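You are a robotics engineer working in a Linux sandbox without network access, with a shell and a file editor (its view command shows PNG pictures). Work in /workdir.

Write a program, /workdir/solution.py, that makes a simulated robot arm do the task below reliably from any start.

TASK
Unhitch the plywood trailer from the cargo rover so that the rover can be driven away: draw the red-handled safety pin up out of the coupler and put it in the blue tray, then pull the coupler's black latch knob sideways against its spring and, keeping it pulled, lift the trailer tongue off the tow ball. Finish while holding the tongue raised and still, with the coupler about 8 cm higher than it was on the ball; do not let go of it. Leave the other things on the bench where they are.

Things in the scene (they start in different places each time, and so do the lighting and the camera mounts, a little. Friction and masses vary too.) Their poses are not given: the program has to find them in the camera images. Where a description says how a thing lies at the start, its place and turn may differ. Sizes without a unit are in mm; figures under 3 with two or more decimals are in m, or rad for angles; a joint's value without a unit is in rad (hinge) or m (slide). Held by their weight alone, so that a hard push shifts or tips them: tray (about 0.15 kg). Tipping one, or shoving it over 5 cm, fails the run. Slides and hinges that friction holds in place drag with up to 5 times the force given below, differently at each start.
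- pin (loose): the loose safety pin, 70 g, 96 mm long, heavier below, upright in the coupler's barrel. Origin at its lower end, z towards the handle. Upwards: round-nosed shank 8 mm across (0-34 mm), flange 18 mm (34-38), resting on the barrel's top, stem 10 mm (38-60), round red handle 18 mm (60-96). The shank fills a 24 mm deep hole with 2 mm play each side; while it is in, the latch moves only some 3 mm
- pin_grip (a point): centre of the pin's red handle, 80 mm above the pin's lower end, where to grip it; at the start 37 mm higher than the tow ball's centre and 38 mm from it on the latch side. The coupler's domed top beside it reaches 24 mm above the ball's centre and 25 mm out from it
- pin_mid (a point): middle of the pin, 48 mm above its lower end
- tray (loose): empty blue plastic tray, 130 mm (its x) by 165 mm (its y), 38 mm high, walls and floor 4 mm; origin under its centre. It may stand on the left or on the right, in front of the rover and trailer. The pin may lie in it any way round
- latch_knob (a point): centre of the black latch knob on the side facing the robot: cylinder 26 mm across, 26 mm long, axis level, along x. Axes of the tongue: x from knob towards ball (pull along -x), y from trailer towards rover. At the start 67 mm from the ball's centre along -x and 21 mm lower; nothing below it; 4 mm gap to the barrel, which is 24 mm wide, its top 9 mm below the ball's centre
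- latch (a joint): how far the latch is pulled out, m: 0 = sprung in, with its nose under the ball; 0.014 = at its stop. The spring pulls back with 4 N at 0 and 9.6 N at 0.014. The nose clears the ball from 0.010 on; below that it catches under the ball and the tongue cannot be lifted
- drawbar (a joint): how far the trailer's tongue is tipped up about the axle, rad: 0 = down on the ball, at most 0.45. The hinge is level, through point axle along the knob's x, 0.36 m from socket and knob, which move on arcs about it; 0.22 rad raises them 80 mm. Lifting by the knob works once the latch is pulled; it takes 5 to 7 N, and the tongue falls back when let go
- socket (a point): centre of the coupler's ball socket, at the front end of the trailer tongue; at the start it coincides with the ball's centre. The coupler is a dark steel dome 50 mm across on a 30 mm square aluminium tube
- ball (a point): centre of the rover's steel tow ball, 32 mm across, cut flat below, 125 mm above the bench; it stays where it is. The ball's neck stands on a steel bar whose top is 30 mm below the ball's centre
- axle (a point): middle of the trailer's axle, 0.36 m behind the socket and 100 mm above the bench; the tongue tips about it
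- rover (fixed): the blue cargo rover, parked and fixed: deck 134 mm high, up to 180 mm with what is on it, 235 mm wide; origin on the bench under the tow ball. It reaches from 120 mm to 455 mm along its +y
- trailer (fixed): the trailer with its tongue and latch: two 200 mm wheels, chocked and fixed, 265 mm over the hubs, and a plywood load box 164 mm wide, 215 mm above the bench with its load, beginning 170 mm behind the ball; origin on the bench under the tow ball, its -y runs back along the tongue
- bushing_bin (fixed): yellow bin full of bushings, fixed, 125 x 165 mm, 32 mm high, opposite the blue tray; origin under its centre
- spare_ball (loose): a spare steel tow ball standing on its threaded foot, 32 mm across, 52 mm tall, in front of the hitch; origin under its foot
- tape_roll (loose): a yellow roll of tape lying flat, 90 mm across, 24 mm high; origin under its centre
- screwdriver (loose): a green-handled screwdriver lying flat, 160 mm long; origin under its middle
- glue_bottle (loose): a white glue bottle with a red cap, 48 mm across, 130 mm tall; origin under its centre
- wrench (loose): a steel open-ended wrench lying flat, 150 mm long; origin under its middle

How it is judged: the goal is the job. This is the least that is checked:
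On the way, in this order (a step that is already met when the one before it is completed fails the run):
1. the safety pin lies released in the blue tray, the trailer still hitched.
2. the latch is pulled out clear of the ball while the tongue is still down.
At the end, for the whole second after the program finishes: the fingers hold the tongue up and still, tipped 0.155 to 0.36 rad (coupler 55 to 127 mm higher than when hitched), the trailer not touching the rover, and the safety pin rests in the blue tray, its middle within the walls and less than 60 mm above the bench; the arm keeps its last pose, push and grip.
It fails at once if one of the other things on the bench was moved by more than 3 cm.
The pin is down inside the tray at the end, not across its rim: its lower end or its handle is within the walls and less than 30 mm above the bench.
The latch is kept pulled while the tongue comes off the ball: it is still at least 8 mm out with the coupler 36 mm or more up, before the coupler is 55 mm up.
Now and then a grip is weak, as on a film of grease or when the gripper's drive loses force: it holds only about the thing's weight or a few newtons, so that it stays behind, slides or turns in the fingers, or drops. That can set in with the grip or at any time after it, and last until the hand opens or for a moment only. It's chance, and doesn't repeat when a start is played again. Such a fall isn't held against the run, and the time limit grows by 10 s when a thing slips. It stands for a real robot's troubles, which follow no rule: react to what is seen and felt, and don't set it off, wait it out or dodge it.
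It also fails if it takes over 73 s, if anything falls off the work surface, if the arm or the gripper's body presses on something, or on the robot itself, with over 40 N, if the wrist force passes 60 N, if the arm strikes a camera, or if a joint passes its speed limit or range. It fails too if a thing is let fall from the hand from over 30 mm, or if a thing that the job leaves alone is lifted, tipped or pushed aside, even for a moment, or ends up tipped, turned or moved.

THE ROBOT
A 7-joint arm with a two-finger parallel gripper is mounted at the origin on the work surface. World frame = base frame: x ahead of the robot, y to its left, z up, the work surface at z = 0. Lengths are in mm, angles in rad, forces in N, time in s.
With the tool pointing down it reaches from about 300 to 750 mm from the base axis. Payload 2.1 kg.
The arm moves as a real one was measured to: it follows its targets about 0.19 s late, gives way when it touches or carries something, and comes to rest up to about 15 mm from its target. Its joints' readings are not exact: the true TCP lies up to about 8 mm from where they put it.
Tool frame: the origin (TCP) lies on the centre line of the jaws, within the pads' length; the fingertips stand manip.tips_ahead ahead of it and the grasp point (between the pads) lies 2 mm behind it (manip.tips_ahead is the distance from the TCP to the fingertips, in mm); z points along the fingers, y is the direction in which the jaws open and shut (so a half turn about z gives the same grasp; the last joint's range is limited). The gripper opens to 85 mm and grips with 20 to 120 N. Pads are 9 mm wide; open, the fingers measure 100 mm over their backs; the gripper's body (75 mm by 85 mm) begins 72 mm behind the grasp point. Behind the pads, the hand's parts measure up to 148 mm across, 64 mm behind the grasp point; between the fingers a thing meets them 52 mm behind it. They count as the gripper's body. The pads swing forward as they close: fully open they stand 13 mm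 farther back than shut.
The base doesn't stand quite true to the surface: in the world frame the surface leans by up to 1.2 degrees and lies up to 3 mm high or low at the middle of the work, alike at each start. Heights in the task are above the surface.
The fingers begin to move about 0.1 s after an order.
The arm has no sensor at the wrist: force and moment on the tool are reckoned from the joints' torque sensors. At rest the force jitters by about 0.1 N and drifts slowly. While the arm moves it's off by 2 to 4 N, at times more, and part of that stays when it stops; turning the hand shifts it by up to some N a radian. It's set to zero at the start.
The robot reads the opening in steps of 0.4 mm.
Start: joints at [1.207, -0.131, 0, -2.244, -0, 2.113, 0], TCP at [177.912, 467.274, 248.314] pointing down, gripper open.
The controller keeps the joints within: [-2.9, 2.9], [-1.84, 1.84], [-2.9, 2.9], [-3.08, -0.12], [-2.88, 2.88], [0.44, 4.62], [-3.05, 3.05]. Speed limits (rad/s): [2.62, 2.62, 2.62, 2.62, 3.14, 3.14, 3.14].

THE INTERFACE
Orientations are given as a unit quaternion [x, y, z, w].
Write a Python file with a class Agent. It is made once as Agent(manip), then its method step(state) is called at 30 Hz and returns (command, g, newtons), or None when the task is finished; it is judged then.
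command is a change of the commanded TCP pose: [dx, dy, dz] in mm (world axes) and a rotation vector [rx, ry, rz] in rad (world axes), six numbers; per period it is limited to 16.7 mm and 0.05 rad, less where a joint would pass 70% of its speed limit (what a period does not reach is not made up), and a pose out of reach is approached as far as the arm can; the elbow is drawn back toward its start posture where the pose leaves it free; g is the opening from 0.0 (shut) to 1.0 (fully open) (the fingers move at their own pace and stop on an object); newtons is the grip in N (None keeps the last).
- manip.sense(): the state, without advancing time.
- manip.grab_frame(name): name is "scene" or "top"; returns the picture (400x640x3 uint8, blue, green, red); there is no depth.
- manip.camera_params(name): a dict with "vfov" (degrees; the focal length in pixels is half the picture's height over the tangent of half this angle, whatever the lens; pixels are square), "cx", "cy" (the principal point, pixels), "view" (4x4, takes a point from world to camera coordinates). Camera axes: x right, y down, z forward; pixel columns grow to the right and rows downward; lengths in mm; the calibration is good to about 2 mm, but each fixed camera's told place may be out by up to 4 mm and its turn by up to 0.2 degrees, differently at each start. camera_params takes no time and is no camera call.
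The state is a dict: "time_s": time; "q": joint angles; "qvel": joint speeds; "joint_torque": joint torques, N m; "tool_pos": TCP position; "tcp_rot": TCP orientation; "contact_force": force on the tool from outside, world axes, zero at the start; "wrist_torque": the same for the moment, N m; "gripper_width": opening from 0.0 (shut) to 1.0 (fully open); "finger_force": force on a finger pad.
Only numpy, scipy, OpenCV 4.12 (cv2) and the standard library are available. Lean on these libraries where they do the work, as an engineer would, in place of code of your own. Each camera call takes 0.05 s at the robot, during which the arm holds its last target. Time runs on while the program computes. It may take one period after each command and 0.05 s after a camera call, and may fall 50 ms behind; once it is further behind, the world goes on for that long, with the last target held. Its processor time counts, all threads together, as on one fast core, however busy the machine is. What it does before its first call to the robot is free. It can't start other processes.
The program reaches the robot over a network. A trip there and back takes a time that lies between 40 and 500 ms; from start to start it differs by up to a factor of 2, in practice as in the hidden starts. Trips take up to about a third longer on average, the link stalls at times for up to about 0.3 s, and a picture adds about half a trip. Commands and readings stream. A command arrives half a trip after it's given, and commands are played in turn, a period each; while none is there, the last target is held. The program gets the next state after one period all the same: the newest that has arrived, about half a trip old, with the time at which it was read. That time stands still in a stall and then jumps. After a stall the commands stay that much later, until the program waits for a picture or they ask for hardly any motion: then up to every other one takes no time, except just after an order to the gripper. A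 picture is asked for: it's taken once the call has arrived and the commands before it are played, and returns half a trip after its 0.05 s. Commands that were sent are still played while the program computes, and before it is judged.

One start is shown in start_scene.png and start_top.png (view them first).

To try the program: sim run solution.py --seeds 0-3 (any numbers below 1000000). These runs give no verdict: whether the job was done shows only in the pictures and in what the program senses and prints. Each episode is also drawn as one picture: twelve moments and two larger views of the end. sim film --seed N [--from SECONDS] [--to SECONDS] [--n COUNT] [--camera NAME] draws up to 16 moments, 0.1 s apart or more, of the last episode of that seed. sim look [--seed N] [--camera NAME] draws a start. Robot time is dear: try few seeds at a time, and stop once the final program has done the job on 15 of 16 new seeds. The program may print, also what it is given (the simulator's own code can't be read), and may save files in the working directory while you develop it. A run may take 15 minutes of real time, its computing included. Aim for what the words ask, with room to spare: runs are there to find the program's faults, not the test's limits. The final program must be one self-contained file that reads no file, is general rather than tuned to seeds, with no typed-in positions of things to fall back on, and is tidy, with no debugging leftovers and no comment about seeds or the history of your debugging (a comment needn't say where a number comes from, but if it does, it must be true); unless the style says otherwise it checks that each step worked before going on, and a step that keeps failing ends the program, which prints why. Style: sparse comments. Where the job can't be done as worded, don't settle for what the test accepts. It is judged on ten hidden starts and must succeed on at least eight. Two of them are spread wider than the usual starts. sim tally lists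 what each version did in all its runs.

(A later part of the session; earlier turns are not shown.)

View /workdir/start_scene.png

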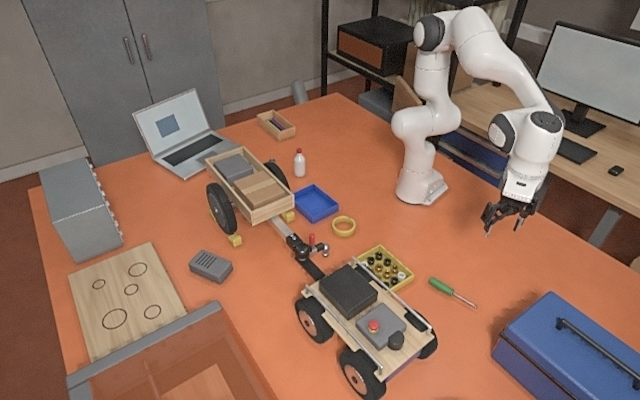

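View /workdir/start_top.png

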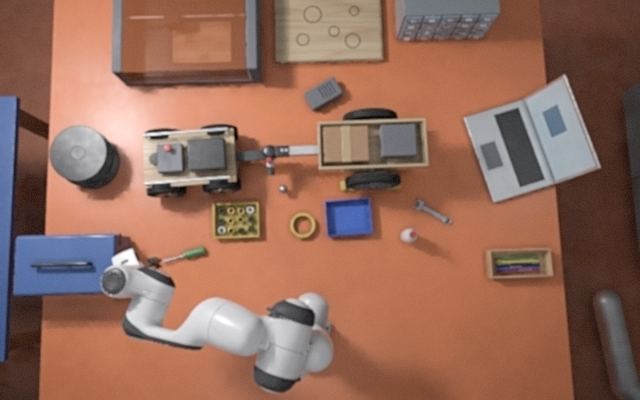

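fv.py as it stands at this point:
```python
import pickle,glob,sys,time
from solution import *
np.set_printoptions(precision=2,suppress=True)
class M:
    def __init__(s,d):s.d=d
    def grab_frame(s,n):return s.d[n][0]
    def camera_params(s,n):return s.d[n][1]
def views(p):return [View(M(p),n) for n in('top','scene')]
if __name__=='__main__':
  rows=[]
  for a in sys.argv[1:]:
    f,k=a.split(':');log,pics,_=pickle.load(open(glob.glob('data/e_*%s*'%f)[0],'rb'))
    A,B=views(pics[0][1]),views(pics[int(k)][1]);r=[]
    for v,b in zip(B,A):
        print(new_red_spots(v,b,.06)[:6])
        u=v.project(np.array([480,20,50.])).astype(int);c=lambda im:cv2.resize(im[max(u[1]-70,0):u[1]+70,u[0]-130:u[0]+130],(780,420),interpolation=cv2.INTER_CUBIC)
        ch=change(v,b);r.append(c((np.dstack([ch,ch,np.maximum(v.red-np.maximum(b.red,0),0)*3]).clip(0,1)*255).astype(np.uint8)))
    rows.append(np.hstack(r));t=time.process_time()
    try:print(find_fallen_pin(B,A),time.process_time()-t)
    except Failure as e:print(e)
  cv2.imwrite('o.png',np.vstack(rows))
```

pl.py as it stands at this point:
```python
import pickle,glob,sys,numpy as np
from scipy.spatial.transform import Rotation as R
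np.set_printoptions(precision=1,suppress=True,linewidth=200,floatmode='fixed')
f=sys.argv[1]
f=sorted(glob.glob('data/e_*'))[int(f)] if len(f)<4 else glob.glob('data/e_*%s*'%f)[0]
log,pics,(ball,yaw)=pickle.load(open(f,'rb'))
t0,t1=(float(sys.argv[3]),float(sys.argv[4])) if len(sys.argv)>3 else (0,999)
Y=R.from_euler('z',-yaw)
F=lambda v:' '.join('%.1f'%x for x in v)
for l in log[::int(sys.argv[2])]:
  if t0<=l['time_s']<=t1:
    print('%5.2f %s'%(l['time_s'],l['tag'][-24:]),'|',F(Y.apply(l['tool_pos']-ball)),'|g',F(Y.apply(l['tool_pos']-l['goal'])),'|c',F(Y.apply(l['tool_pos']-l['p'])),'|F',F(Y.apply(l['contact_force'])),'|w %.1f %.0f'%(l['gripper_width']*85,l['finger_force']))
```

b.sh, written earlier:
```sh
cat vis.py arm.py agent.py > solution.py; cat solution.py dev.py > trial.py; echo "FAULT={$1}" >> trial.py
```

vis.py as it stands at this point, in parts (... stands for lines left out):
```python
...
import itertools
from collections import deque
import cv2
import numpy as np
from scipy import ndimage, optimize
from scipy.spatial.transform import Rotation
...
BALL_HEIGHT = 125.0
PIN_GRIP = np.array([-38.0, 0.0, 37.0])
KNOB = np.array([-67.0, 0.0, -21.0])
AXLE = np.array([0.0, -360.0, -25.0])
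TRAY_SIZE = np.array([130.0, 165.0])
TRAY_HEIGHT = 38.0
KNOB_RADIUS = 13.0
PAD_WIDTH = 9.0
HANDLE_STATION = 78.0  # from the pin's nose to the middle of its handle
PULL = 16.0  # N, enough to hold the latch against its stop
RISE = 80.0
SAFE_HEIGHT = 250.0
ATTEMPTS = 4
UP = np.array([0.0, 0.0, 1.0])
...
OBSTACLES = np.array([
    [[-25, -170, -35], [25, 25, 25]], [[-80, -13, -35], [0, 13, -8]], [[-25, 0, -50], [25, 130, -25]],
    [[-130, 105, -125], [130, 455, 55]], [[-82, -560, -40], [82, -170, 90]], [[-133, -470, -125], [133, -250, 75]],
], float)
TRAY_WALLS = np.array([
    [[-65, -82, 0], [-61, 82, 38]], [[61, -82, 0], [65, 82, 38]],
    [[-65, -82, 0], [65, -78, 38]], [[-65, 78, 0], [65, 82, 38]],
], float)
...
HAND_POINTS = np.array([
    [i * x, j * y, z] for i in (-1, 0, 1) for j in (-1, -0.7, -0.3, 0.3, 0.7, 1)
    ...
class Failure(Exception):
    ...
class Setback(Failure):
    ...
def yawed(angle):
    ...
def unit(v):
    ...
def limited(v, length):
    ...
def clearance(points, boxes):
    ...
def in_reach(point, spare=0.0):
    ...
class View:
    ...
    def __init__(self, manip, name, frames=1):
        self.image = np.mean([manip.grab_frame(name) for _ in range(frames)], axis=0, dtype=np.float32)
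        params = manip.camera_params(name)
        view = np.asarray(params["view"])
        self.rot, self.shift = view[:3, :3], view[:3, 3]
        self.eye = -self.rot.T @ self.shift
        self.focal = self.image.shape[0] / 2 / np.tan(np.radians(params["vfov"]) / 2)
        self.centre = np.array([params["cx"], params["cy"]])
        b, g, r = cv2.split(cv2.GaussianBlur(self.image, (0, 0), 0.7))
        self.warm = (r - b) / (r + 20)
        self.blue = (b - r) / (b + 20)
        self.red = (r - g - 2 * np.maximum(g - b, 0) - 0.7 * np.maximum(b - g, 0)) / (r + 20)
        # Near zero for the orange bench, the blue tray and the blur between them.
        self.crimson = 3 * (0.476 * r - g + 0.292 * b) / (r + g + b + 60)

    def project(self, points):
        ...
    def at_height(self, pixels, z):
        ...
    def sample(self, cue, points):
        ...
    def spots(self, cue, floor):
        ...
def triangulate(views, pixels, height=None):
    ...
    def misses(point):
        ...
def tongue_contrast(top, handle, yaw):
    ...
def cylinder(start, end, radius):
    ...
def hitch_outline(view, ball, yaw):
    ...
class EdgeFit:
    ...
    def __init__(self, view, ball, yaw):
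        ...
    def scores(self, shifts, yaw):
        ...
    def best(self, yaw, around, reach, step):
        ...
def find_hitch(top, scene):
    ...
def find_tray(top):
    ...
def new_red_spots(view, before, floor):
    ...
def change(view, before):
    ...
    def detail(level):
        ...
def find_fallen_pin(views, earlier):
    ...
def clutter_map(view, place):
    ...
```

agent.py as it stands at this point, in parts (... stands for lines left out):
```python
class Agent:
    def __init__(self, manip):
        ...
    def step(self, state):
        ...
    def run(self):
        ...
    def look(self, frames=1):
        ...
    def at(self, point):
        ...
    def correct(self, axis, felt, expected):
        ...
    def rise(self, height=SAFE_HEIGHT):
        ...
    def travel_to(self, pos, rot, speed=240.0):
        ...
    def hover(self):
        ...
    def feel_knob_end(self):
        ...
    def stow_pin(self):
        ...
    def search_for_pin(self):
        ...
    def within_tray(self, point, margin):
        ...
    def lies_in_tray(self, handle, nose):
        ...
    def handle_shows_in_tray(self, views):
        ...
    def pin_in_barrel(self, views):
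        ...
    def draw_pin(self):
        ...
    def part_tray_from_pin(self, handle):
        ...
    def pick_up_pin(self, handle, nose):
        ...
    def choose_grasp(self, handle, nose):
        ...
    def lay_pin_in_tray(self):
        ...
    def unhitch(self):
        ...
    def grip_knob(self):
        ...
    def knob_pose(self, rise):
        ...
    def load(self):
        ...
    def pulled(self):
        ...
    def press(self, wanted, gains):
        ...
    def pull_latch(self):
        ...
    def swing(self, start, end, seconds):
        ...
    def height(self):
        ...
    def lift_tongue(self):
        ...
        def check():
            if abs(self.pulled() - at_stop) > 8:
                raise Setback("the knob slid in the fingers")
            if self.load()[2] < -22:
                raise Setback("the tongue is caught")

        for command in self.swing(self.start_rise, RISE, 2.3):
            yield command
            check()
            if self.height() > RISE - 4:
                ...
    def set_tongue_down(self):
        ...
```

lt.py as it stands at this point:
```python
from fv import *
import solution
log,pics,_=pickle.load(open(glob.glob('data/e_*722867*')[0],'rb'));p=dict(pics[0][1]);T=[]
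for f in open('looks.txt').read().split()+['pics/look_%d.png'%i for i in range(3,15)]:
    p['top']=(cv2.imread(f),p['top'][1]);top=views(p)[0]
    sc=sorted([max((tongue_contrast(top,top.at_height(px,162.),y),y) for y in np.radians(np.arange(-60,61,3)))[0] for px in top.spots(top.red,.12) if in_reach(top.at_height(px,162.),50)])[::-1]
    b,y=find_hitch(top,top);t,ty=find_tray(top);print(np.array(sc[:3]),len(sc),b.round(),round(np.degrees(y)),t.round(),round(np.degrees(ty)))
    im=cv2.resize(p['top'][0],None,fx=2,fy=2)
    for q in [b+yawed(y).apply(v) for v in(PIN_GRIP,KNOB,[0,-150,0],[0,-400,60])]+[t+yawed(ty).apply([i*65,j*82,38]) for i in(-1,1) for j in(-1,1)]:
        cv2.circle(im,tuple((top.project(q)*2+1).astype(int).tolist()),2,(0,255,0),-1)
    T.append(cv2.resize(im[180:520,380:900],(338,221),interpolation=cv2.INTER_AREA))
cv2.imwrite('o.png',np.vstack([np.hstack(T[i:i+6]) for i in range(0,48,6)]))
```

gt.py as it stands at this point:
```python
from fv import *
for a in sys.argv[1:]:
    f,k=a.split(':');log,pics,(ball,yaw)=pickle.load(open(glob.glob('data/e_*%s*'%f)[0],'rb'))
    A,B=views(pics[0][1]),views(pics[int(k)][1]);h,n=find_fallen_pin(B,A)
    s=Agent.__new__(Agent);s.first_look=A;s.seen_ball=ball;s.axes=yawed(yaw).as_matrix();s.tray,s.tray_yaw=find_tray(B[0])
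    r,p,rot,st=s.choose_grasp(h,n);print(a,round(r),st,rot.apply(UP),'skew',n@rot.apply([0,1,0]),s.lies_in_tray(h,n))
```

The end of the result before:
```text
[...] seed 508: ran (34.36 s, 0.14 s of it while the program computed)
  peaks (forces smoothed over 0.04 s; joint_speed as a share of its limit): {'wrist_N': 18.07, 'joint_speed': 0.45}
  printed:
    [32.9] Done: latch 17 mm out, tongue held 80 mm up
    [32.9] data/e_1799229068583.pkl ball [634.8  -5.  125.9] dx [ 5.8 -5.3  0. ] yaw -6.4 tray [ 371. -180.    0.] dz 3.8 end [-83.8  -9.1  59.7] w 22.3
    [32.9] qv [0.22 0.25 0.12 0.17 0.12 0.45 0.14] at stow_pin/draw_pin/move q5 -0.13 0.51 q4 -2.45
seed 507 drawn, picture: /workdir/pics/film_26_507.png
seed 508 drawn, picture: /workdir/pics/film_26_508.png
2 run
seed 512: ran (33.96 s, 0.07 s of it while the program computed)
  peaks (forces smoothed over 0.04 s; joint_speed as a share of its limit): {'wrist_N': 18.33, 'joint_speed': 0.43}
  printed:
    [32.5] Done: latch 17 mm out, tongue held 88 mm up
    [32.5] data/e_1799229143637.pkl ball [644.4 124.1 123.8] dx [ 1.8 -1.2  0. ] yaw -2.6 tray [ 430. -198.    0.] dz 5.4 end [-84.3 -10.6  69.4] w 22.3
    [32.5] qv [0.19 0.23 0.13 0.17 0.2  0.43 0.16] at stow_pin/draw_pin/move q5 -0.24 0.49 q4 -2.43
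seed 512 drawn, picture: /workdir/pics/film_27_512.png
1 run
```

```bash
cd /workdir; python3 - <<'E'
s=open('vis.py').read()
s=s.replace("        self.warm = (r - b) / (r + 20)\n        self.blue = (b - r) / (b + 20)\n","        self.blue = (b - r) / (b + 20)\n        self.colourful = np.maximum((r - b) / (r + 20), cv2.dilate(self.blue, np.ones((5, 5))) - 0.15)\n").replace("top.warm","top.colourful")
open('vis.py','w').write(s)
s=open('agent.py').read()
s=s.replace("> RISE - 4:","> RISE - 7:")
open('agent.py','w').write(s)
E
sh b.sh ""; python3 - <<'E'
from fv import *
log,pics,_=pickle.load(open(glob.glob('data/e_*722867*')[0],'rb'));p=dict(pics[0][1]);m=[]
for i,f in enumerate(open('looks.txt').read().split()+['pics/look_%d.png'%i for i in range(3,15)]):
    p['top']=(cv2.imread(f),p['top'][1]);top=views(p)[0];c=[]
    for px in top.spots(top.red,.12):
        h=top.at_height(px,162.)
        if in_reach(h,50):c.append((max(tongue_contrast(top,h,y) for y in np.radians(np.arange(-60,61,3)))+.6*min(top.sample(top.red,h[None])[0],.3),h))
    c.sort(key=lambda x:-x[0]);m.append((round(float(c[0][0]),2),round(float(c[1][0]),2)))
print(m)
E
python3 pl.py 068583 7 14.5 20;python3 pl.py 143637 7 13 20; a=$(sim film --seed 508 --from 17.5 --to 19.5 --n 4 | awk '{print $2}');b=$(sim film --seed 508 --from 17.5 --to 19.5 --n 4 --camera top| awk '{print $2}'); python3 -c "
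import cv2,numpy as np;I=[cv2.imread(f) for f in('$a','$b')];print([i.shape for i in I]);cv2.imwrite('o.png',np.vstack(I))"
```

View /workdir/o.png

```text
[(0.67, 0.35), (0.67, 0.24), (0.69, 0.34), (0.75, 0.35), (0.74, 0.27), (0.72, 0.24), (0.72, 0.35), (0.69, 0.28), (0.68, 0.29), (0.73, 0.29), (0.69, 0.33), (0.73, 0.26), (0.71, 0.32), (0.66, 0.43), (0.68, 0.28), (0.71, 0.28), (0.69, 0.42), (0.71, 0.27), (0.74, 0.31), (0.67, 0.32), (0.73, 0.27), (0.68, 0.26), (0.73, 0.19), (0.67, 0.33), (0.76, 0.34), (0.77, 0.27), (0.65, 0.32), (0.75, 0.29), (0.7, 0.37), (0.69, 0.28), (0.69, 0.42), (0.7, 0.42), (0.7, 0.41), (0.64, 0.29), (0.75, 0.33), (0.57, 0.35), (0.71, 0.36), (0.75, 0.24), (0.69, 0.26), (0.7, 0.26), (0.74, 0.24), (0.64, 0.25), (0.72, 0.37), (0.69, 0.32), (0.75, 0.29), (0.69, 0.28), (0.73, 0.32), (0.64, 0.38)]
14.66 ray/lay_pin_in_tray/move | -257.0 -198.8 115.4 |g 2.2 12.9 10.0 |c 1.1 13.3 6.0 |F -1.0 2.0 0.4 |w 15.1 60
14.89 ray/lay_pin_in_tray/move | -261.3 -213.2 113.4 |g -2.1 -1.4 45.5 |c -3.2 -1.0 41.5 |F -1.0 1.7 0.8 |w 15.1 60
15.12 ray/lay_pin_in_tray/move | -261.2 -215.0 107.2 |g -2.0 -3.2 86.0 |c -3.1 -2.8 82.0 |F -0.6 0.8 0.9 |w 15.1 60
15.34 ray/lay_pin_in_tray/move | -259.5 -213.1 80.9 |g -0.3 -1.4 89.9 |c -1.4 -1.0 85.9 |F -0.8 0.8 0.8 |w 15.1 60
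15.59 y/lay_pin_in_tray/settle | -260.0 -211.7 29.2 |g -0.8 0.1 40.1 |c -1.8 0.4 36.1 |F -0.1 1.1 -0.4 |w 15.1 60
15.83 y/lay_pin_in_tray/settle | -261.8 -211.2 -3.8 |g -2.6 0.5 7.1 |c -4.1 1.0 4.6 |F -0.5 1.3 -0.5 |w 15.1 60
16.03 ay/lay_pin_in_tray/touch | -262.3 -211.2 -7.9 |g -3.0 0.6 4.1 |c -5.9 1.4 3.0 |F -0.5 1.6 0.0 |w 15.1 60
16.29 ay/lay_pin_in_tray/touch | -261.4 -211.5 -7.9 |g -2.2 0.3 11.6 |c -5.8 1.1 10.5 |F -0.5 1.6 -0.2 |w 15.1 60
16.52 ay/lay_pin_in_tray/touch | -259.5 -211.8 -8.2 |g -0.3 0.0 18.7 |c -4.2 0.9 17.7 |F -0.9 1.2 -0.0 |w 15.1 60
16.77 ay/lay_pin_in_tray/touch | -257.6 -212.4 -13.7 |g 1.6 -0.6 20.6 |c -2.3 0.3 19.6 |F -0.6 1.2 -0.1 |w 15.1 60
16.99 ay/lay_pin_in_tray/touch | -257.0 -212.6 -21.6 |g 2.2 -0.8 20.2 |c -1.7 0.1 19.2 |F -1.3 1.3 -0.4 |w 15.1 60
17.23 ay/lay_pin_in_tray/touch | -256.8 -212.6 -29.6 |g 2.4 -0.9 19.7 |c -1.5 0.0 18.6 |F -0.5 1.7 -0.3 |w 15.1 60
17.47 ay/lay_pin_in_tray/touch | -256.7 -212.7 -37.0 |g 2.5 -0.9 19.8 |c -1.4 0.0 18.8 |F -0.7 1.3 -0.0 |w 15.1 60
17.70 ay/lay_pin_in_tray/touch | -256.6 -212.6 -44.3 |g 2.6 -0.9 19.9 |c -1.3 0.1 18.8 |F -0.6 1.0 -0.2 |w 15.1 60
17.91 ay/lay_pin_in_tray/touch | -256.6 -212.6 -51.0 |g 2.6 -0.9 20.7 |c -1.3 0.1 19.7 |F -0.8 1.1 0.6 |w 15.1 60
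18.16 ay/lay_pin_in_tray/touch | -256.5 -212.6 -59.0 |g 2.7 -0.8 20.2 |c -1.2 0.1 19.1 |F -1.4 1.1 0.3 |w 15.1 60
18.39 ay/lay_pin_in_tray/touch | -256.5 -212.6 -66.5 |g 2.7 -0.8 20.2 |c -1.2 0.1 19.1 |F -1.2 1.6 -0.9 |w 15.1 60
18.62 ay/lay_pin_in_tray/touch | -256.6 -212.4 -73.6 |g 2.6 -0.6 20.5 |c -1.3 0.3 19.5 |F -0.5 1.2 3.8 |w 15.1 60
18.84 /lay_pin_in_tray/fingers | -256.7 -212.2 -74.6 |g 2.5 -0.4 -3.4 |c -1.4 0.5 -4.4 |F -1.6 0.9 6.4 |w 15.1 60
19.09 /lay_pin_in_tray/fingers | -256.4 -212.9 -75.3 |g 2.8 -1.1 -4.1 |c -1.2 -0.2 -5.1 |F -1.2 1.9 1.0 |w 22.3 0
19.32 ay_pin_in_tray/rise/move | -254.6 -211.7 -73.6 |g 4.6 0.0 -19.9 |c 0.6 1.0 -20.9 |F -1.0 2.1 0.9 |w 35.8 0
19.54 ay_pin_in_tray/rise/move | -254.2 -211.5 -73.0 |g 5.0 0.2 -83.2 |c 1.1 1.2 -84.2 |F -1.0 1.9 0.7 |w 35.8 0
19.79 ay_pin_in_tray/rise/move | -251.4 -212.4 -60.5 |g 7.8 -0.6 -143.3 |c 3.8 0.3 -144.3 |F -1.2 3.0 -1.4 |w 35.8 0
13.22 n_in_tray/travel_to/move | -169.2 -183.4 111.7 |g 37.3 65.1 -0.3 |c 35.3 66.4 -3.7 |F 1.1 -2.4 -0.5 |w 14.0 65
13.46 n_in_tray/travel_to/move | -197.6 -228.9 110.5 |g 16.9 59.3 -1.5 |c 14.9 60.5 -4.9 |F 0.8 -4.0 -0.9 |w 14.0 65
13.69 n_in_tray/travel_to/move | -214.8 -269.1 115.0 |g 2.7 49.3 3.0 |c 0.6 50.5 -0.4 |F -0.3 -3.9 -0.6 |w 14.0 65
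13.92 n_in_tray/travel_to/move | -221.1 -302.5 115.5 |g -3.2 33.3 3.5 |c -5.3 34.6 0.1 |F 0.6 -4.1 -1.0 |w 14.0 65
14.16 ray/lay_pin_in_tray/move | -221.6 -328.9 113.5 |g -3.8 9.8 5.9 |c -5.8 11.0 2.5 |F 0.2 -4.1 -2.1 |w 14.0 65
14.39 ray/lay_pin_in_tray/move | -220.1 -342.7 111.2 |g -2.3 -4.0 39.0 |c -4.3 -2.7 35.6 |F -0.4 -4.7 -0.9 |w 14.0 65
14.62 ray/lay_pin_in_tray/move | -219.4 -341.4 101.6 |g -1.6 -2.7 77.0 |c -3.6 -1.4 73.6 |F -0.8 -4.2 -0.4 |w 14.0 65
14.86 ray/lay_pin_in_tray/move | -217.2 -340.2 64.1 |g 0.6 -1.5 70.8 |c -1.4 -0.2 67.4 |F -0.5 -4.3 0.1 |w 14.0 65
15.09 y/lay_pin_in_tray/settle | -218.6 -339.2 15.6 |g -0.8 -0.5 24.4 |c -2.8 0.7 21.0 |F -0.8 -3.4 -2.1 |w 14.0 65
15.32 y/lay_pin_in_tray/settle | -220.0 -339.0 -6.8 |g -2.2 -0.3 2.0 |c -4.6 0.8 -0.8 |F -0.9 -4.4 -2.4 |w 14.0 65
15.56 ay/lay_pin_in_tray/touch | -219.5 -339.1 -7.7 |g -1.7 -0.4 4.3 |c -4.9 0.6 1.9 |F -1.2 -4.6 -1.6 |w 14.0 65
15.79 ay/lay_pin_in_tray/touch | -218.0 -339.2 -8.0 |g -0.2 -0.5 11.5 |c -3.6 0.4 9.1 |F -1.7 -4.8 -2.4 |w 14.0 65
16.02 ay/lay_pin_in_tray/touch | -215.8 -339.7 -9.0 |g 2.0 -1.0 17.9 |c -1.4 -0.2 15.5 |F -0.8 -5.2 -1.8 |w 14.0 65
16.26 ay/lay_pin_in_tray/touch | -216.1 -339.7 -15.5 |g 1.7 -1.0 18.9 |c -1.6 -0.2 16.4 |F -0.9 -4.4 -1.0 |w 14.0 65
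16.49 ay/lay_pin_in_tray/touch | -216.6 -339.6 -23.7 |g 1.3 -0.9 18.2 |c -2.1 -0.1 15.8 |F -0.6 -4.1 -1.2 |w 14.0 65
16.73 ay/lay_pin_in_tray/touch | -216.5 -339.7 -31.2 |g 1.3 -1.0 18.2 |c -2.0 -0.1 15.7 |F 0.6 -3.8 -1.9 |w 14.0 65
16.96 ay/lay_pin_in_tray/touch | -216.4 -339.7 -38.5 |g 1.4 -1.0 18.3 |c -1.9 -0.2 15.8 |F 0.1 -4.6 -1.0 |w 14.0 65
17.19 ay/lay_pin_in_tray/touch | -216.4 -339.7 -46.0 |g 1.5 -1.0 18.3 |c -1.9 -0.2 15.9 |F -0.4 -5.4 -1.9 |w 14.0 65
17.43 ay/lay_pin_in_tray/touch | -216.3 -339.7 -53.4 |g 1.5 -1.0 18.3 |c -1.9 -0.2 15.9 |F -0.1 -5.2 -1.5 |w 14.0 65
17.64 ay/lay_pin_in_tray/touch | -216.3 -339.7 -60.3 |g 1.5 -1.0 18.9 |c -1.8 -0.2 16.4 |F -0.2 -5.4 -0.5 |w 14.0 65
17.89 ay/lay_pin_in_tray/touch | -216.3 -339.7 -68.3 |g 1.5 -1.0 18.4 |c -1.8 -0.2 15.9 |F 0.4 -4.3 -0.4 |w 14.0 65
18.12 /lay_pin_in_tray/fingers | -216.4 -339.4 -72.4 |g 1.5 -0.7 -3.0 |c -1.9 0.1 -5.5 |F 0.3 -4.9 3.3 |w 14.0 65
18.35 /lay_pin_in_tray/fingers | -216.5 -340.1 -73.6 |g 1.4 -1.4 -4.2 |c -2.0 -0.6 -6.6 |F 0.5 -5.0 5.1 |w 14.0 65
18.58 ay_pin_in_tray/rise/move | -214.4 -339.6 -70.8 |g 3.5 -0.9 -8.1 |c 0.1 -0.0 -10.6 |F 0.6 -4.5 0.4 |w 35.8 0
18.82 ay_pin_in_tray/rise/move | -213.3 -339.1 -69.5 |g 4.6 -0.4 -60.7 |c 1.2 0.4 -63.2 |F -0.0 -4.6 -0.5 |w 35.8 0
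19.04 ay_pin_in_tray/rise/move | -210.3 -340.0 -56.8 |g 7.5 -1.3 -122.4 |c 4.1 -0.5 -124.8 |F -0.9 -4.5 -2.9 |w 35.8 0
19.29 ay_pin_in_tray/rise/move | -205.9 -339.5 11.3 |g 12.0 -0.8 -108.2 |c 8.6 0.0 -110.7 |F -0.0 -4.6 -1.1 |w 35.8 0
19.52 pin/hover/travel_to/move | -205.3 -339.2 91.6 |g 12.6 -5.5 -34.6 |c 9.2 -4.7 -37.0 |F -0.1 -4.8 0.9 |w 35.8 0
19.75 pin/hover/travel_to/move | -207.1 -338.4 130.6 |g 9.7 -33.9 4.6 |c 6.3 -33.1 2.1 |F -0.4 -3.7 0.6 |w 35.8 0
19.99 pin/hover/travel_to/move | -207.3 -329.3 129.9 |g 3.0 -73.4 4.0 |c -0.4 -72.5 1.6 |F -1.2 -5.7 -0.4 |w 35.8 0
[(900, 1200, 3), (900, 1200, 3)]
```

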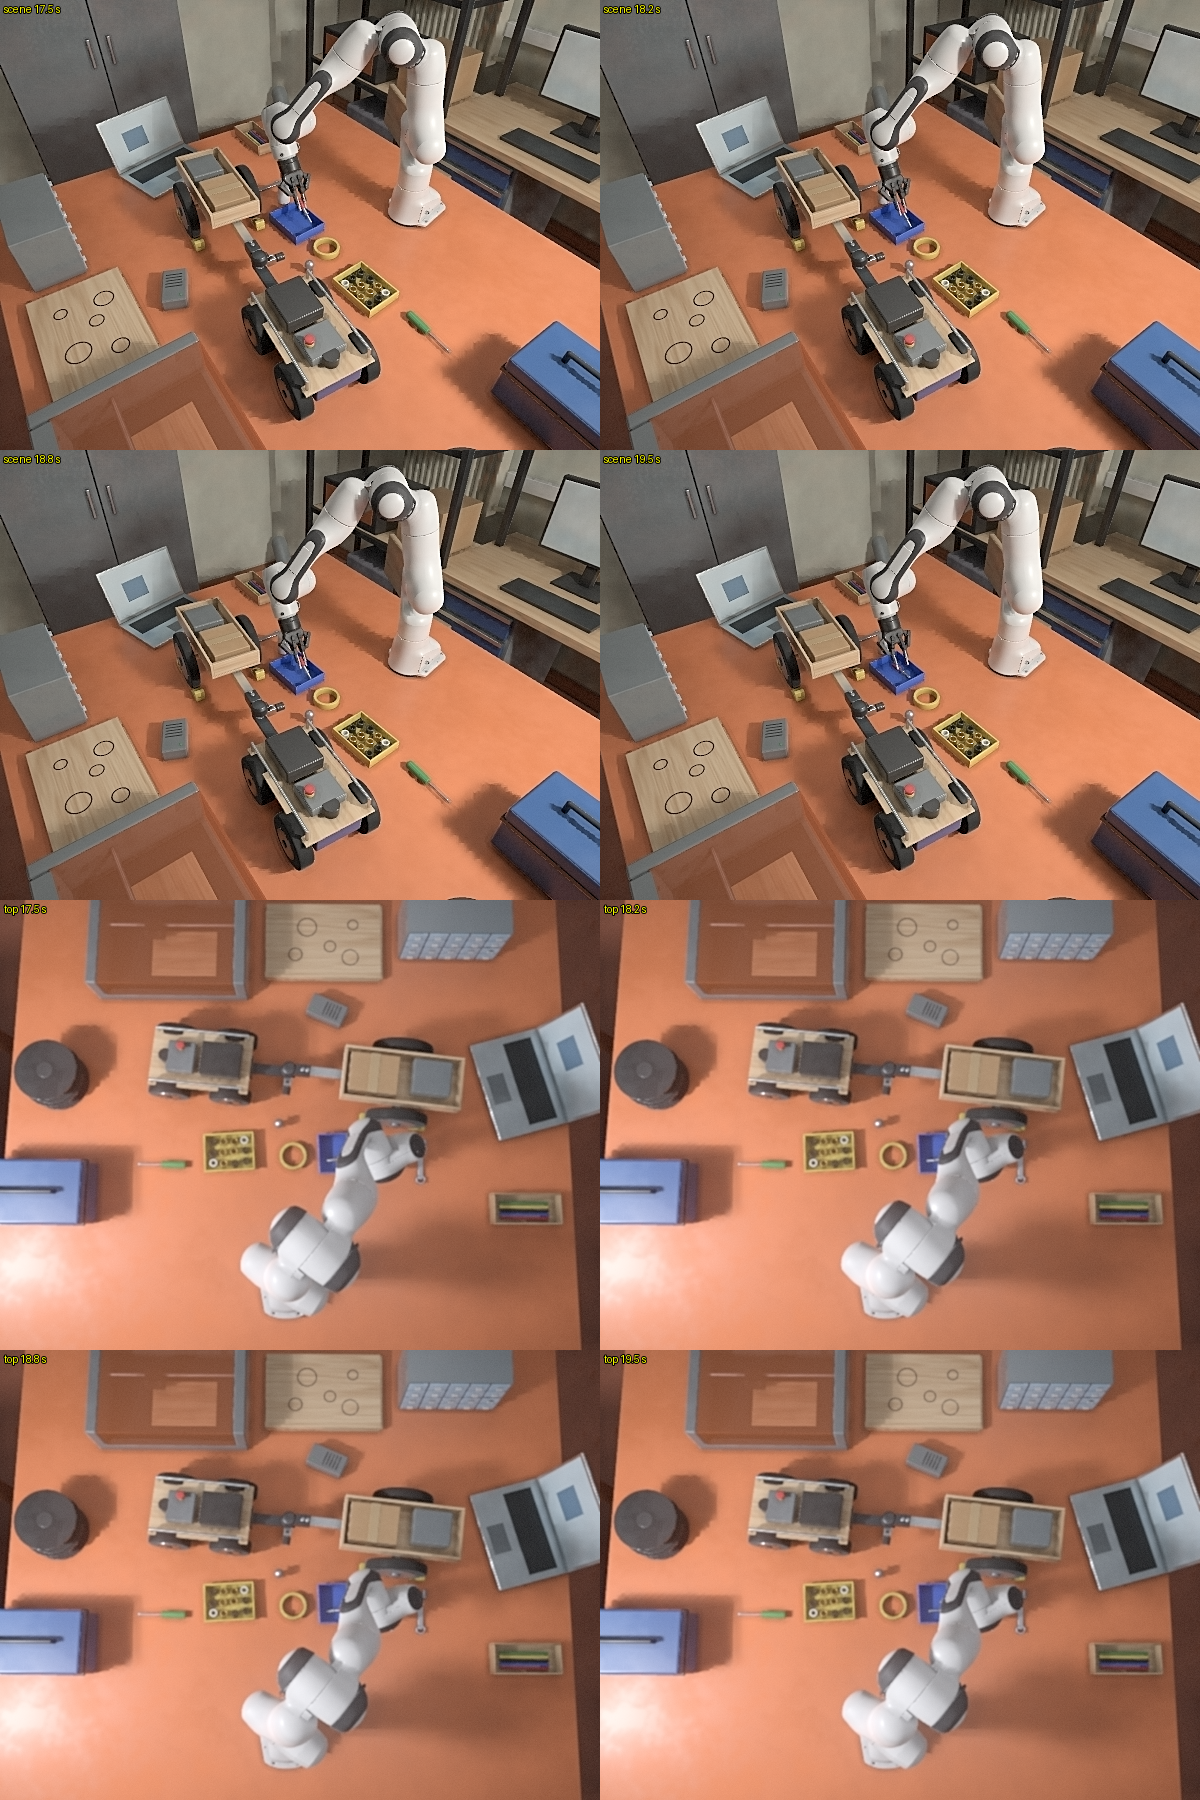

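```bash
cd /workdir; python3 - <<'E'
from fv import *
rows=[]
for f in('068583','143637'):
    log,pics,_=pickle.load(open(glob.glob('data/e_*%s*'%f)[0],'rb'));a,b=pics[0][1]['top'][0],pics[1][1]['top'][0]
    rows.append(np.hstack([cv2.resize(x[150:290,280:480],None,fx=3,fy=3,interpolation=cv2.INTER_CUBIC) for x in(a,b,cv2.convertScaleAbs(cv2.absdiff(a,b),alpha=3))]))
cv2.imwrite('o.png',np.vstack(rows))
E
sed -n 150,400p solution.py; awk 'length>120' solution.py; python3 -m pyflakes solution.py
```

View /workdir/o.png

```text
    handle = cylinder(PIN_GRIP - 20 * UP, PIN_GRIP + 16 * UP, 9)
    knob = cylinder(KNOB - [13, 0, 0], KNOB + [13, 0, 0], 13)
    parts = [(tube, 0.5, lambda p: -150 < p[1] < -75), (dome, 1.0, lambda p: p[0] > -5 and p[1] > -15 and p[2] > -5),
             (handle, 1.5, lambda p: p[2] > PIN_GRIP[2] - 12), (knob, 1.0, lambda p: p[0] < KNOB[0] + 8)]
    points, normals, weights = [], [], []
    for corners, weight, clear in parts:
        pixels = view.project(ball + yawed(yaw).apply(corners))
        hull = cv2.convexHull(pixels.astype(np.float32), returnPoints=False)[:, 0]
        for i, j in zip(hull, np.roll(hull, 1)):
            edge = pixels[j] - pixels[i]
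            count = int(np.ceil(np.linalg.norm(edge)))
            for share in (np.arange(count) + 0.5) / count:
                point = corners[i] + share * (corners[j] - corners[i])
                if clear(point):
                    points.append(point)
                    normals.append(unit(edge)[::-1] * [1, -1])
                    weights.append(weight * np.linalg.norm(edge) / count)
    return np.array(points), np.array(normals), np.array(weights)


class EdgeFit:
    """Scores poses of the hitch by the picture's edge strength along its outline."""

    def __init__(self, view, ball, yaw):
        self.view, self.ball = view, ball
        self.points, self.normals, self.weights = hitch_outline(view, ball, yaw)
        level = np.sqrt(cv2.GaussianBlur(view.image, (0, 0), 0.6))
        self.slopes = [cv2.Sobel(level, -1, dx, 1 - dx, scale=1 / 8) for dx in (1, 0)]

    def scores(self, shifts, yaw):
        pixels = self.view.project(self.ball + shifts[:, None] + yawed(yaw).apply(self.points)).astype(np.float32)
        across = sum(cv2.remap(slope, pixels, None, cv2.INTER_CUBIC) * normal[:, None]
                     for slope, normal in zip(self.slopes, self.normals.T))
        handle = self.ball + shifts[:, None] + yawed(yaw).apply(PIN_GRIP + np.outer([-10, 0, 10], UP))
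        redness = self.view.sample(self.view.red, handle).clip(0, 0.3).mean(axis=1)
        return np.sqrt(np.linalg.norm(across, axis=-1) + 0.2) @ self.weights + 100 * redness

    def best(self, yaw, around, reach, step):
        ticks = np.arange(-reach, reach + step / 2, step)
        shifts = around + np.array([[x, y, 0.0] for x in ticks for y in ticks])
        scores = self.scores(shifts, yaw)
        return scores.max(), shifts[scores.argmax()]


def find_hitch(top, scene):
    """The ball's centre and the tongue's yaw."""
    height = BALL_HEIGHT + PIN_GRIP[2]
    best = (0.35, None, None)
    for pixel in top.spots(top.red, 0.12):
        handle = top.at_height(pixel, height)
        if in_reach(handle, 50):
            redness = min(top.sample(top.red, handle[None])[0], 0.3)
            for yaw in np.radians(np.arange(-60, 61, 3)):
                score = tongue_contrast(top, handle, yaw) + 0.6 * redness
                if score > best[0]:
                    best = (score, handle, yaw)
    _, handle, yaw = best
    if handle is None:
        raise Failure("no red pin handle beside a trailer tongue in the top picture")
    ball = handle - yawed(yaw).apply(PIN_GRIP)
    from_above, shift = EdgeFit(top, ball, yaw), np.zeros(3)
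    for turn, reach, step in ((0.12, 8, 2.0), (0.03, 2, 0.5)):
        _, shift, yaw = max(((*from_above.best(angle, shift, reach, step), angle)
                             for angle in yaw + np.linspace(-turn, turn, 9)), key=lambda trial: trial[0])
    ball = ball + shift
    from_side, shift = EdgeFit(scene, ball, yaw), np.zeros(3)
    for reach, step in ((26, 2.0), (2, 0.5)):
        _, shift = from_side.best(yaw, shift, reach, step)
    return triangulate([top, scene], [top.project(ball), scene.project(ball + shift)], BALL_HEIGHT)[0], yaw


def find_tray(top):
    """The middle of the tray's underside and its yaw."""
    masks = [(top.blue > level).astype(np.uint8) for level in (0.06, 0.12, 0.2, 0.3)]
    contours = [c for mask in masks for c in cv2.findContours(mask, cv2.RETR_EXTERNAL, cv2.CHAIN_APPROX_NONE)[0]]
    found = []
    for contour in (c for c in contours if len(c) > 60):
        outline = top.at_height(contour[:, 0].astype(float), 0.7 * TRAY_HEIGHT)[:, :2].astype(np.float32)
        centre, size, angle = cv2.minAreaRect(outline)
        error = np.abs(np.sort(size) - TRAY_SIZE).sum()
        if error < 60 and in_reach(np.array(centre)) and cv2.contourArea(outline) > 0.7 * np.prod(size):
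            yaw = np.radians(angle + (90 if size[0] > size[1] else 0))
            found.append((error, np.array([*centre, 0.0]), (yaw + np.pi / 2) % np.pi - np.pi / 2))
    if not found:
        raise Failure("no blue tray in the top picture")
    return min(found, key=lambda item: item[0])[1:]


def new_red_spots(view, before, floor):
    """Handle-sized red patches that were not in the earlier picture."""
    gain = np.minimum(view.red - np.maximum(before.red, 0), 2 * (view.crimson - np.maximum(before.crimson, 0)))
    bright = view.image[..., 2] > 0.3 * np.median(view.image[..., 2])
    return view.spots(np.where(bright, gain, 0), floor)


def change(view, before):
    """How strongly each pixel shows a thin thing that was not in the earlier picture."""
    def detail(level):
        coded = np.clip(level * 60 + 128, 0, 255).astype(np.uint8)
        return np.linalg.norm(coded.astype(np.float32) - cv2.medianBlur(coded, 15), axis=-1) / 60

    now, then = (np.log((cv2.GaussianBlur(v.image, (0, 0), 0.7) + 15) / 100) for v in (view, before))
    return detail(now - then) * np.minimum(detail(now) / 0.2, 1)


def find_fallen_pin(views, earlier):
    """The middle of the pin's handle, and the direction from there to its nose."""
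    spots = [[px for px in new_red_spots(view, before, 0.06) if in_reach(view.at_height(px, 10.0), 100)][:5]
             for view, before in zip(views, earlier)]
    changes = [change(view, before) for view, before in zip(views, earlier)]
    handles = [(view.at_height(pixel, 10.0), 0.0) for view, found in zip(views, spots) for pixel in found]
    for pair in itertools.product(*spots):
        point, miss = triangulate(views, pair)
        if miss < 14 and -10 < point[2] < 200:
            handles.append((triangulate(views, pair, 10.0)[0] if point[2] < 22 else point, 0.2))
    turn, pitch = (a.ravel() for a in np.meshgrid(np.radians(np.arange(0, 360, 4)), [0, -0.3, 0.3, -0.6]))
    noses = np.column_stack([np.cos(turn) * np.cos(pitch), np.sin(turn) * np.cos(pitch), np.sin(pitch)])
    best = (0.15, None, None)
    for handle, bonus in handles:
        if not in_reach(handle):
            continue
        scores = bonus - 0.3 * np.abs(pitch) - (handle[2] + HANDLE_STATION * noses[:, 2] < -8)
        for view, changed, found in zip(views, changes, spots):
            seen = [px for px in found if np.linalg.norm(px - view.project(handle)) < 5]
            start = view.at_height(seen[0], handle[2]) if seen else handle
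            line = start + noses[:, None] * np.arange(10, 76, 5)[:, None]
            if seen:
                scores = scores + 3 * view.sample(cv2.blur(view.crimson, (3, 3)), start[None]).clip(0, 0.2)
            cue = changed if seen else cv2.dilate(changed, np.ones((3, 3)))
            scores = scores + view.sample(cue, line).clip(0, 0.6).mean(axis=1)
        if scores.max() > best[0]:
            best = (scores.max(), handle, noses[scores.argmax()])
    if best[1] is None:
        raise Failure("the pin is nowhere to be seen")
    return best[1:]


def clutter_map(view, place):
    """1 where the picture's colour is not that of the bench around the place."""
    points = np.array(list(itertools.product(range(-240, 241, 20), range(-240, 241, 20), [0]))) + place * [1, 1, 0]
    colour = cv2.GaussianBlur(view.image, (0, 0), 0.7)
    colour /= colour.sum(axis=-1, keepdims=True) + 1
    bench = [np.median(view.sample(colour[..., i], points)) for i in range(3)]
    return (np.linalg.norm(colour - bench, axis=-1) > 0.06).astype(np.float32)


def hand(yaw, tilt=0.0):
    """Fingers down with the jaws across the heading, then tilted to point along the heading."""
    return yawed(yaw) * Rotation.from_euler("y", -tilt) * Rotation.from_euler("x", np.pi)


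class Arm:
    """Motions as generators that yield one command per period.

    The commanded pose is the goal plus a trim, which takes up the soft arm's sag and friction.
    """

    DT = 1 / 30
    LAG = 11

    def __init__(self, state):
        self.states = deque([state], maxlen=60)
        self.goal, self.goal_rot = self.pos, self.rot
        self.sent, self.sent_rot = self.pos, self.rot
        self.goals = deque([(self.goal, self.goal_rot)] * 16, maxlen=16)
        self.trim, self.trim_rot = np.zeros(3), np.zeros(3)
        self.opening, self.newtons = 85.0, 40.0
        self.least_width = None
        self.free_force, self.armed = np.zeros(3), True

    @property
    def pos(self):
        return np.array(self.states[-1]["tool_pos"], float)

    @property
    def rot(self):
        return Rotation.from_quat(self.states[-1]["tcp_rot"])

    @property
    def width(self):
        return 85.0 * self.states[-1]["gripper_width"]

    @property
    def force(self):
        return np.mean([state["contact_force"] for state in list(self.states)[-3:]], axis=0)

    @property
    def time(self):
        return self.states[-1]["time_s"]

    @property
    def fresh(self):
        return len(self.states) > 1 and self.time > self.states[-2]["time_s"]

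    def rate(self, key, span=0.2):
        old = next((s for s in reversed(self.states) if self.time - s["time_s"] >= span), self.states[0])
        return (np.asarray(self.states[-1][key]) - old[key]) / max(self.time - old["time_s"], span)

    @property
    def speed(self):
        return np.linalg.norm(self.rate("tool_pos"))

    def tick(self, track=None):
        self.goals.append((self.goal, self.goal_rot))
        if track is not None and self.fresh:
            then, then_rot = self.goals[-self.LAG]
            turning = (self.goal_rot * self.goals[0][1].inv()).magnitude()
            if np.linalg.norm(self.goal - self.goals[0][0]) < 15 and turning < 0.05:
                self.trim = self.trim + 2.0 * self.DT * track @ np.clip(then - self.pos, -8, 8)
                self.trim_rot = self.trim_rot + 1.0 * self.DT * (then_rot * self.rot.inv()).as_rotvec()
        pos, rot = self.goal + self.trim, Rotation.from_rotvec(self.trim_rot) * self.goal_rot
        step, turn = limited(pos - self.sent, 14.0), limited((rot * self.sent_rot.inv()).as_rotvec(), 0.045)
        self.sent, self.sent_rot = self.sent + step, Rotation.from_rotvec(turn) * self.sent_rot
        yield np.concatenate([step, turn]), self.opening / 85.0, self.newtons
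        if self.least_width and self.width < self.least_width:
            self.least_width = None
            raise Setback("the fingers lost their hold")
        load = np.linalg.norm(self.force - self.free_force)
        if load > 30 and self.armed:
            self.armed = False
            raise Setback("the hand is pressing on something")
        self.armed = self.armed or load < 15
        if load < 8:
            self.free_force = self.free_force + 0.02 * (self.force - self.free_force)

    def wait(self, seconds):
        for _ in range(round(seconds / self.DT)):
            yield from self.tick()

    def move(self, pos, rot=None, speed=220.0, via=None):
        """Glide to a pose, on a curve drawn towards the point via if one is given."""
        start, start_rot = self.goal, self.goal_rot
        via = (start + pos) / 2 if via is None else via
        length = np.linalg.norm(via - start) + np.linalg.norm(pos - via)
        turn = np.zeros(3) if rot is None else (rot * start_rot.inv()).as_rotvec()
        seconds = max(length / speed, np.linalg.norm(turn) / 0.85, 0.35)
        for u in np.linspace(0, 1, int(seconds / self.DT) + 2)[1:]:
            share = u * u * (3 - 2 * u)
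            self.goal = (1 - share) ** 2 * start + 2 * share * (1 - share) * via + share ** 2 * pos
            self.goal_rot = Rotation.from_rotvec(share * turn) * start_rot
            yield from self.tick()

    def settle(self, tolerance=2.5, timeout=2.5):
        for _ in range(round(timeout / self.DT)):
            yield from self.tick(track=np.eye(3))
            turned = (self.rot * self.goal_rot.inv()).magnitude() < 0.06
            if turned and np.linalg.norm(self.pos - self.goal) < tolerance and self.speed < 5 * tolerance:
                return
        if np.linalg.norm(self.pos - self.goal) > tolerance + 8:
            raise Setback("the arm does not reach its goal")
```

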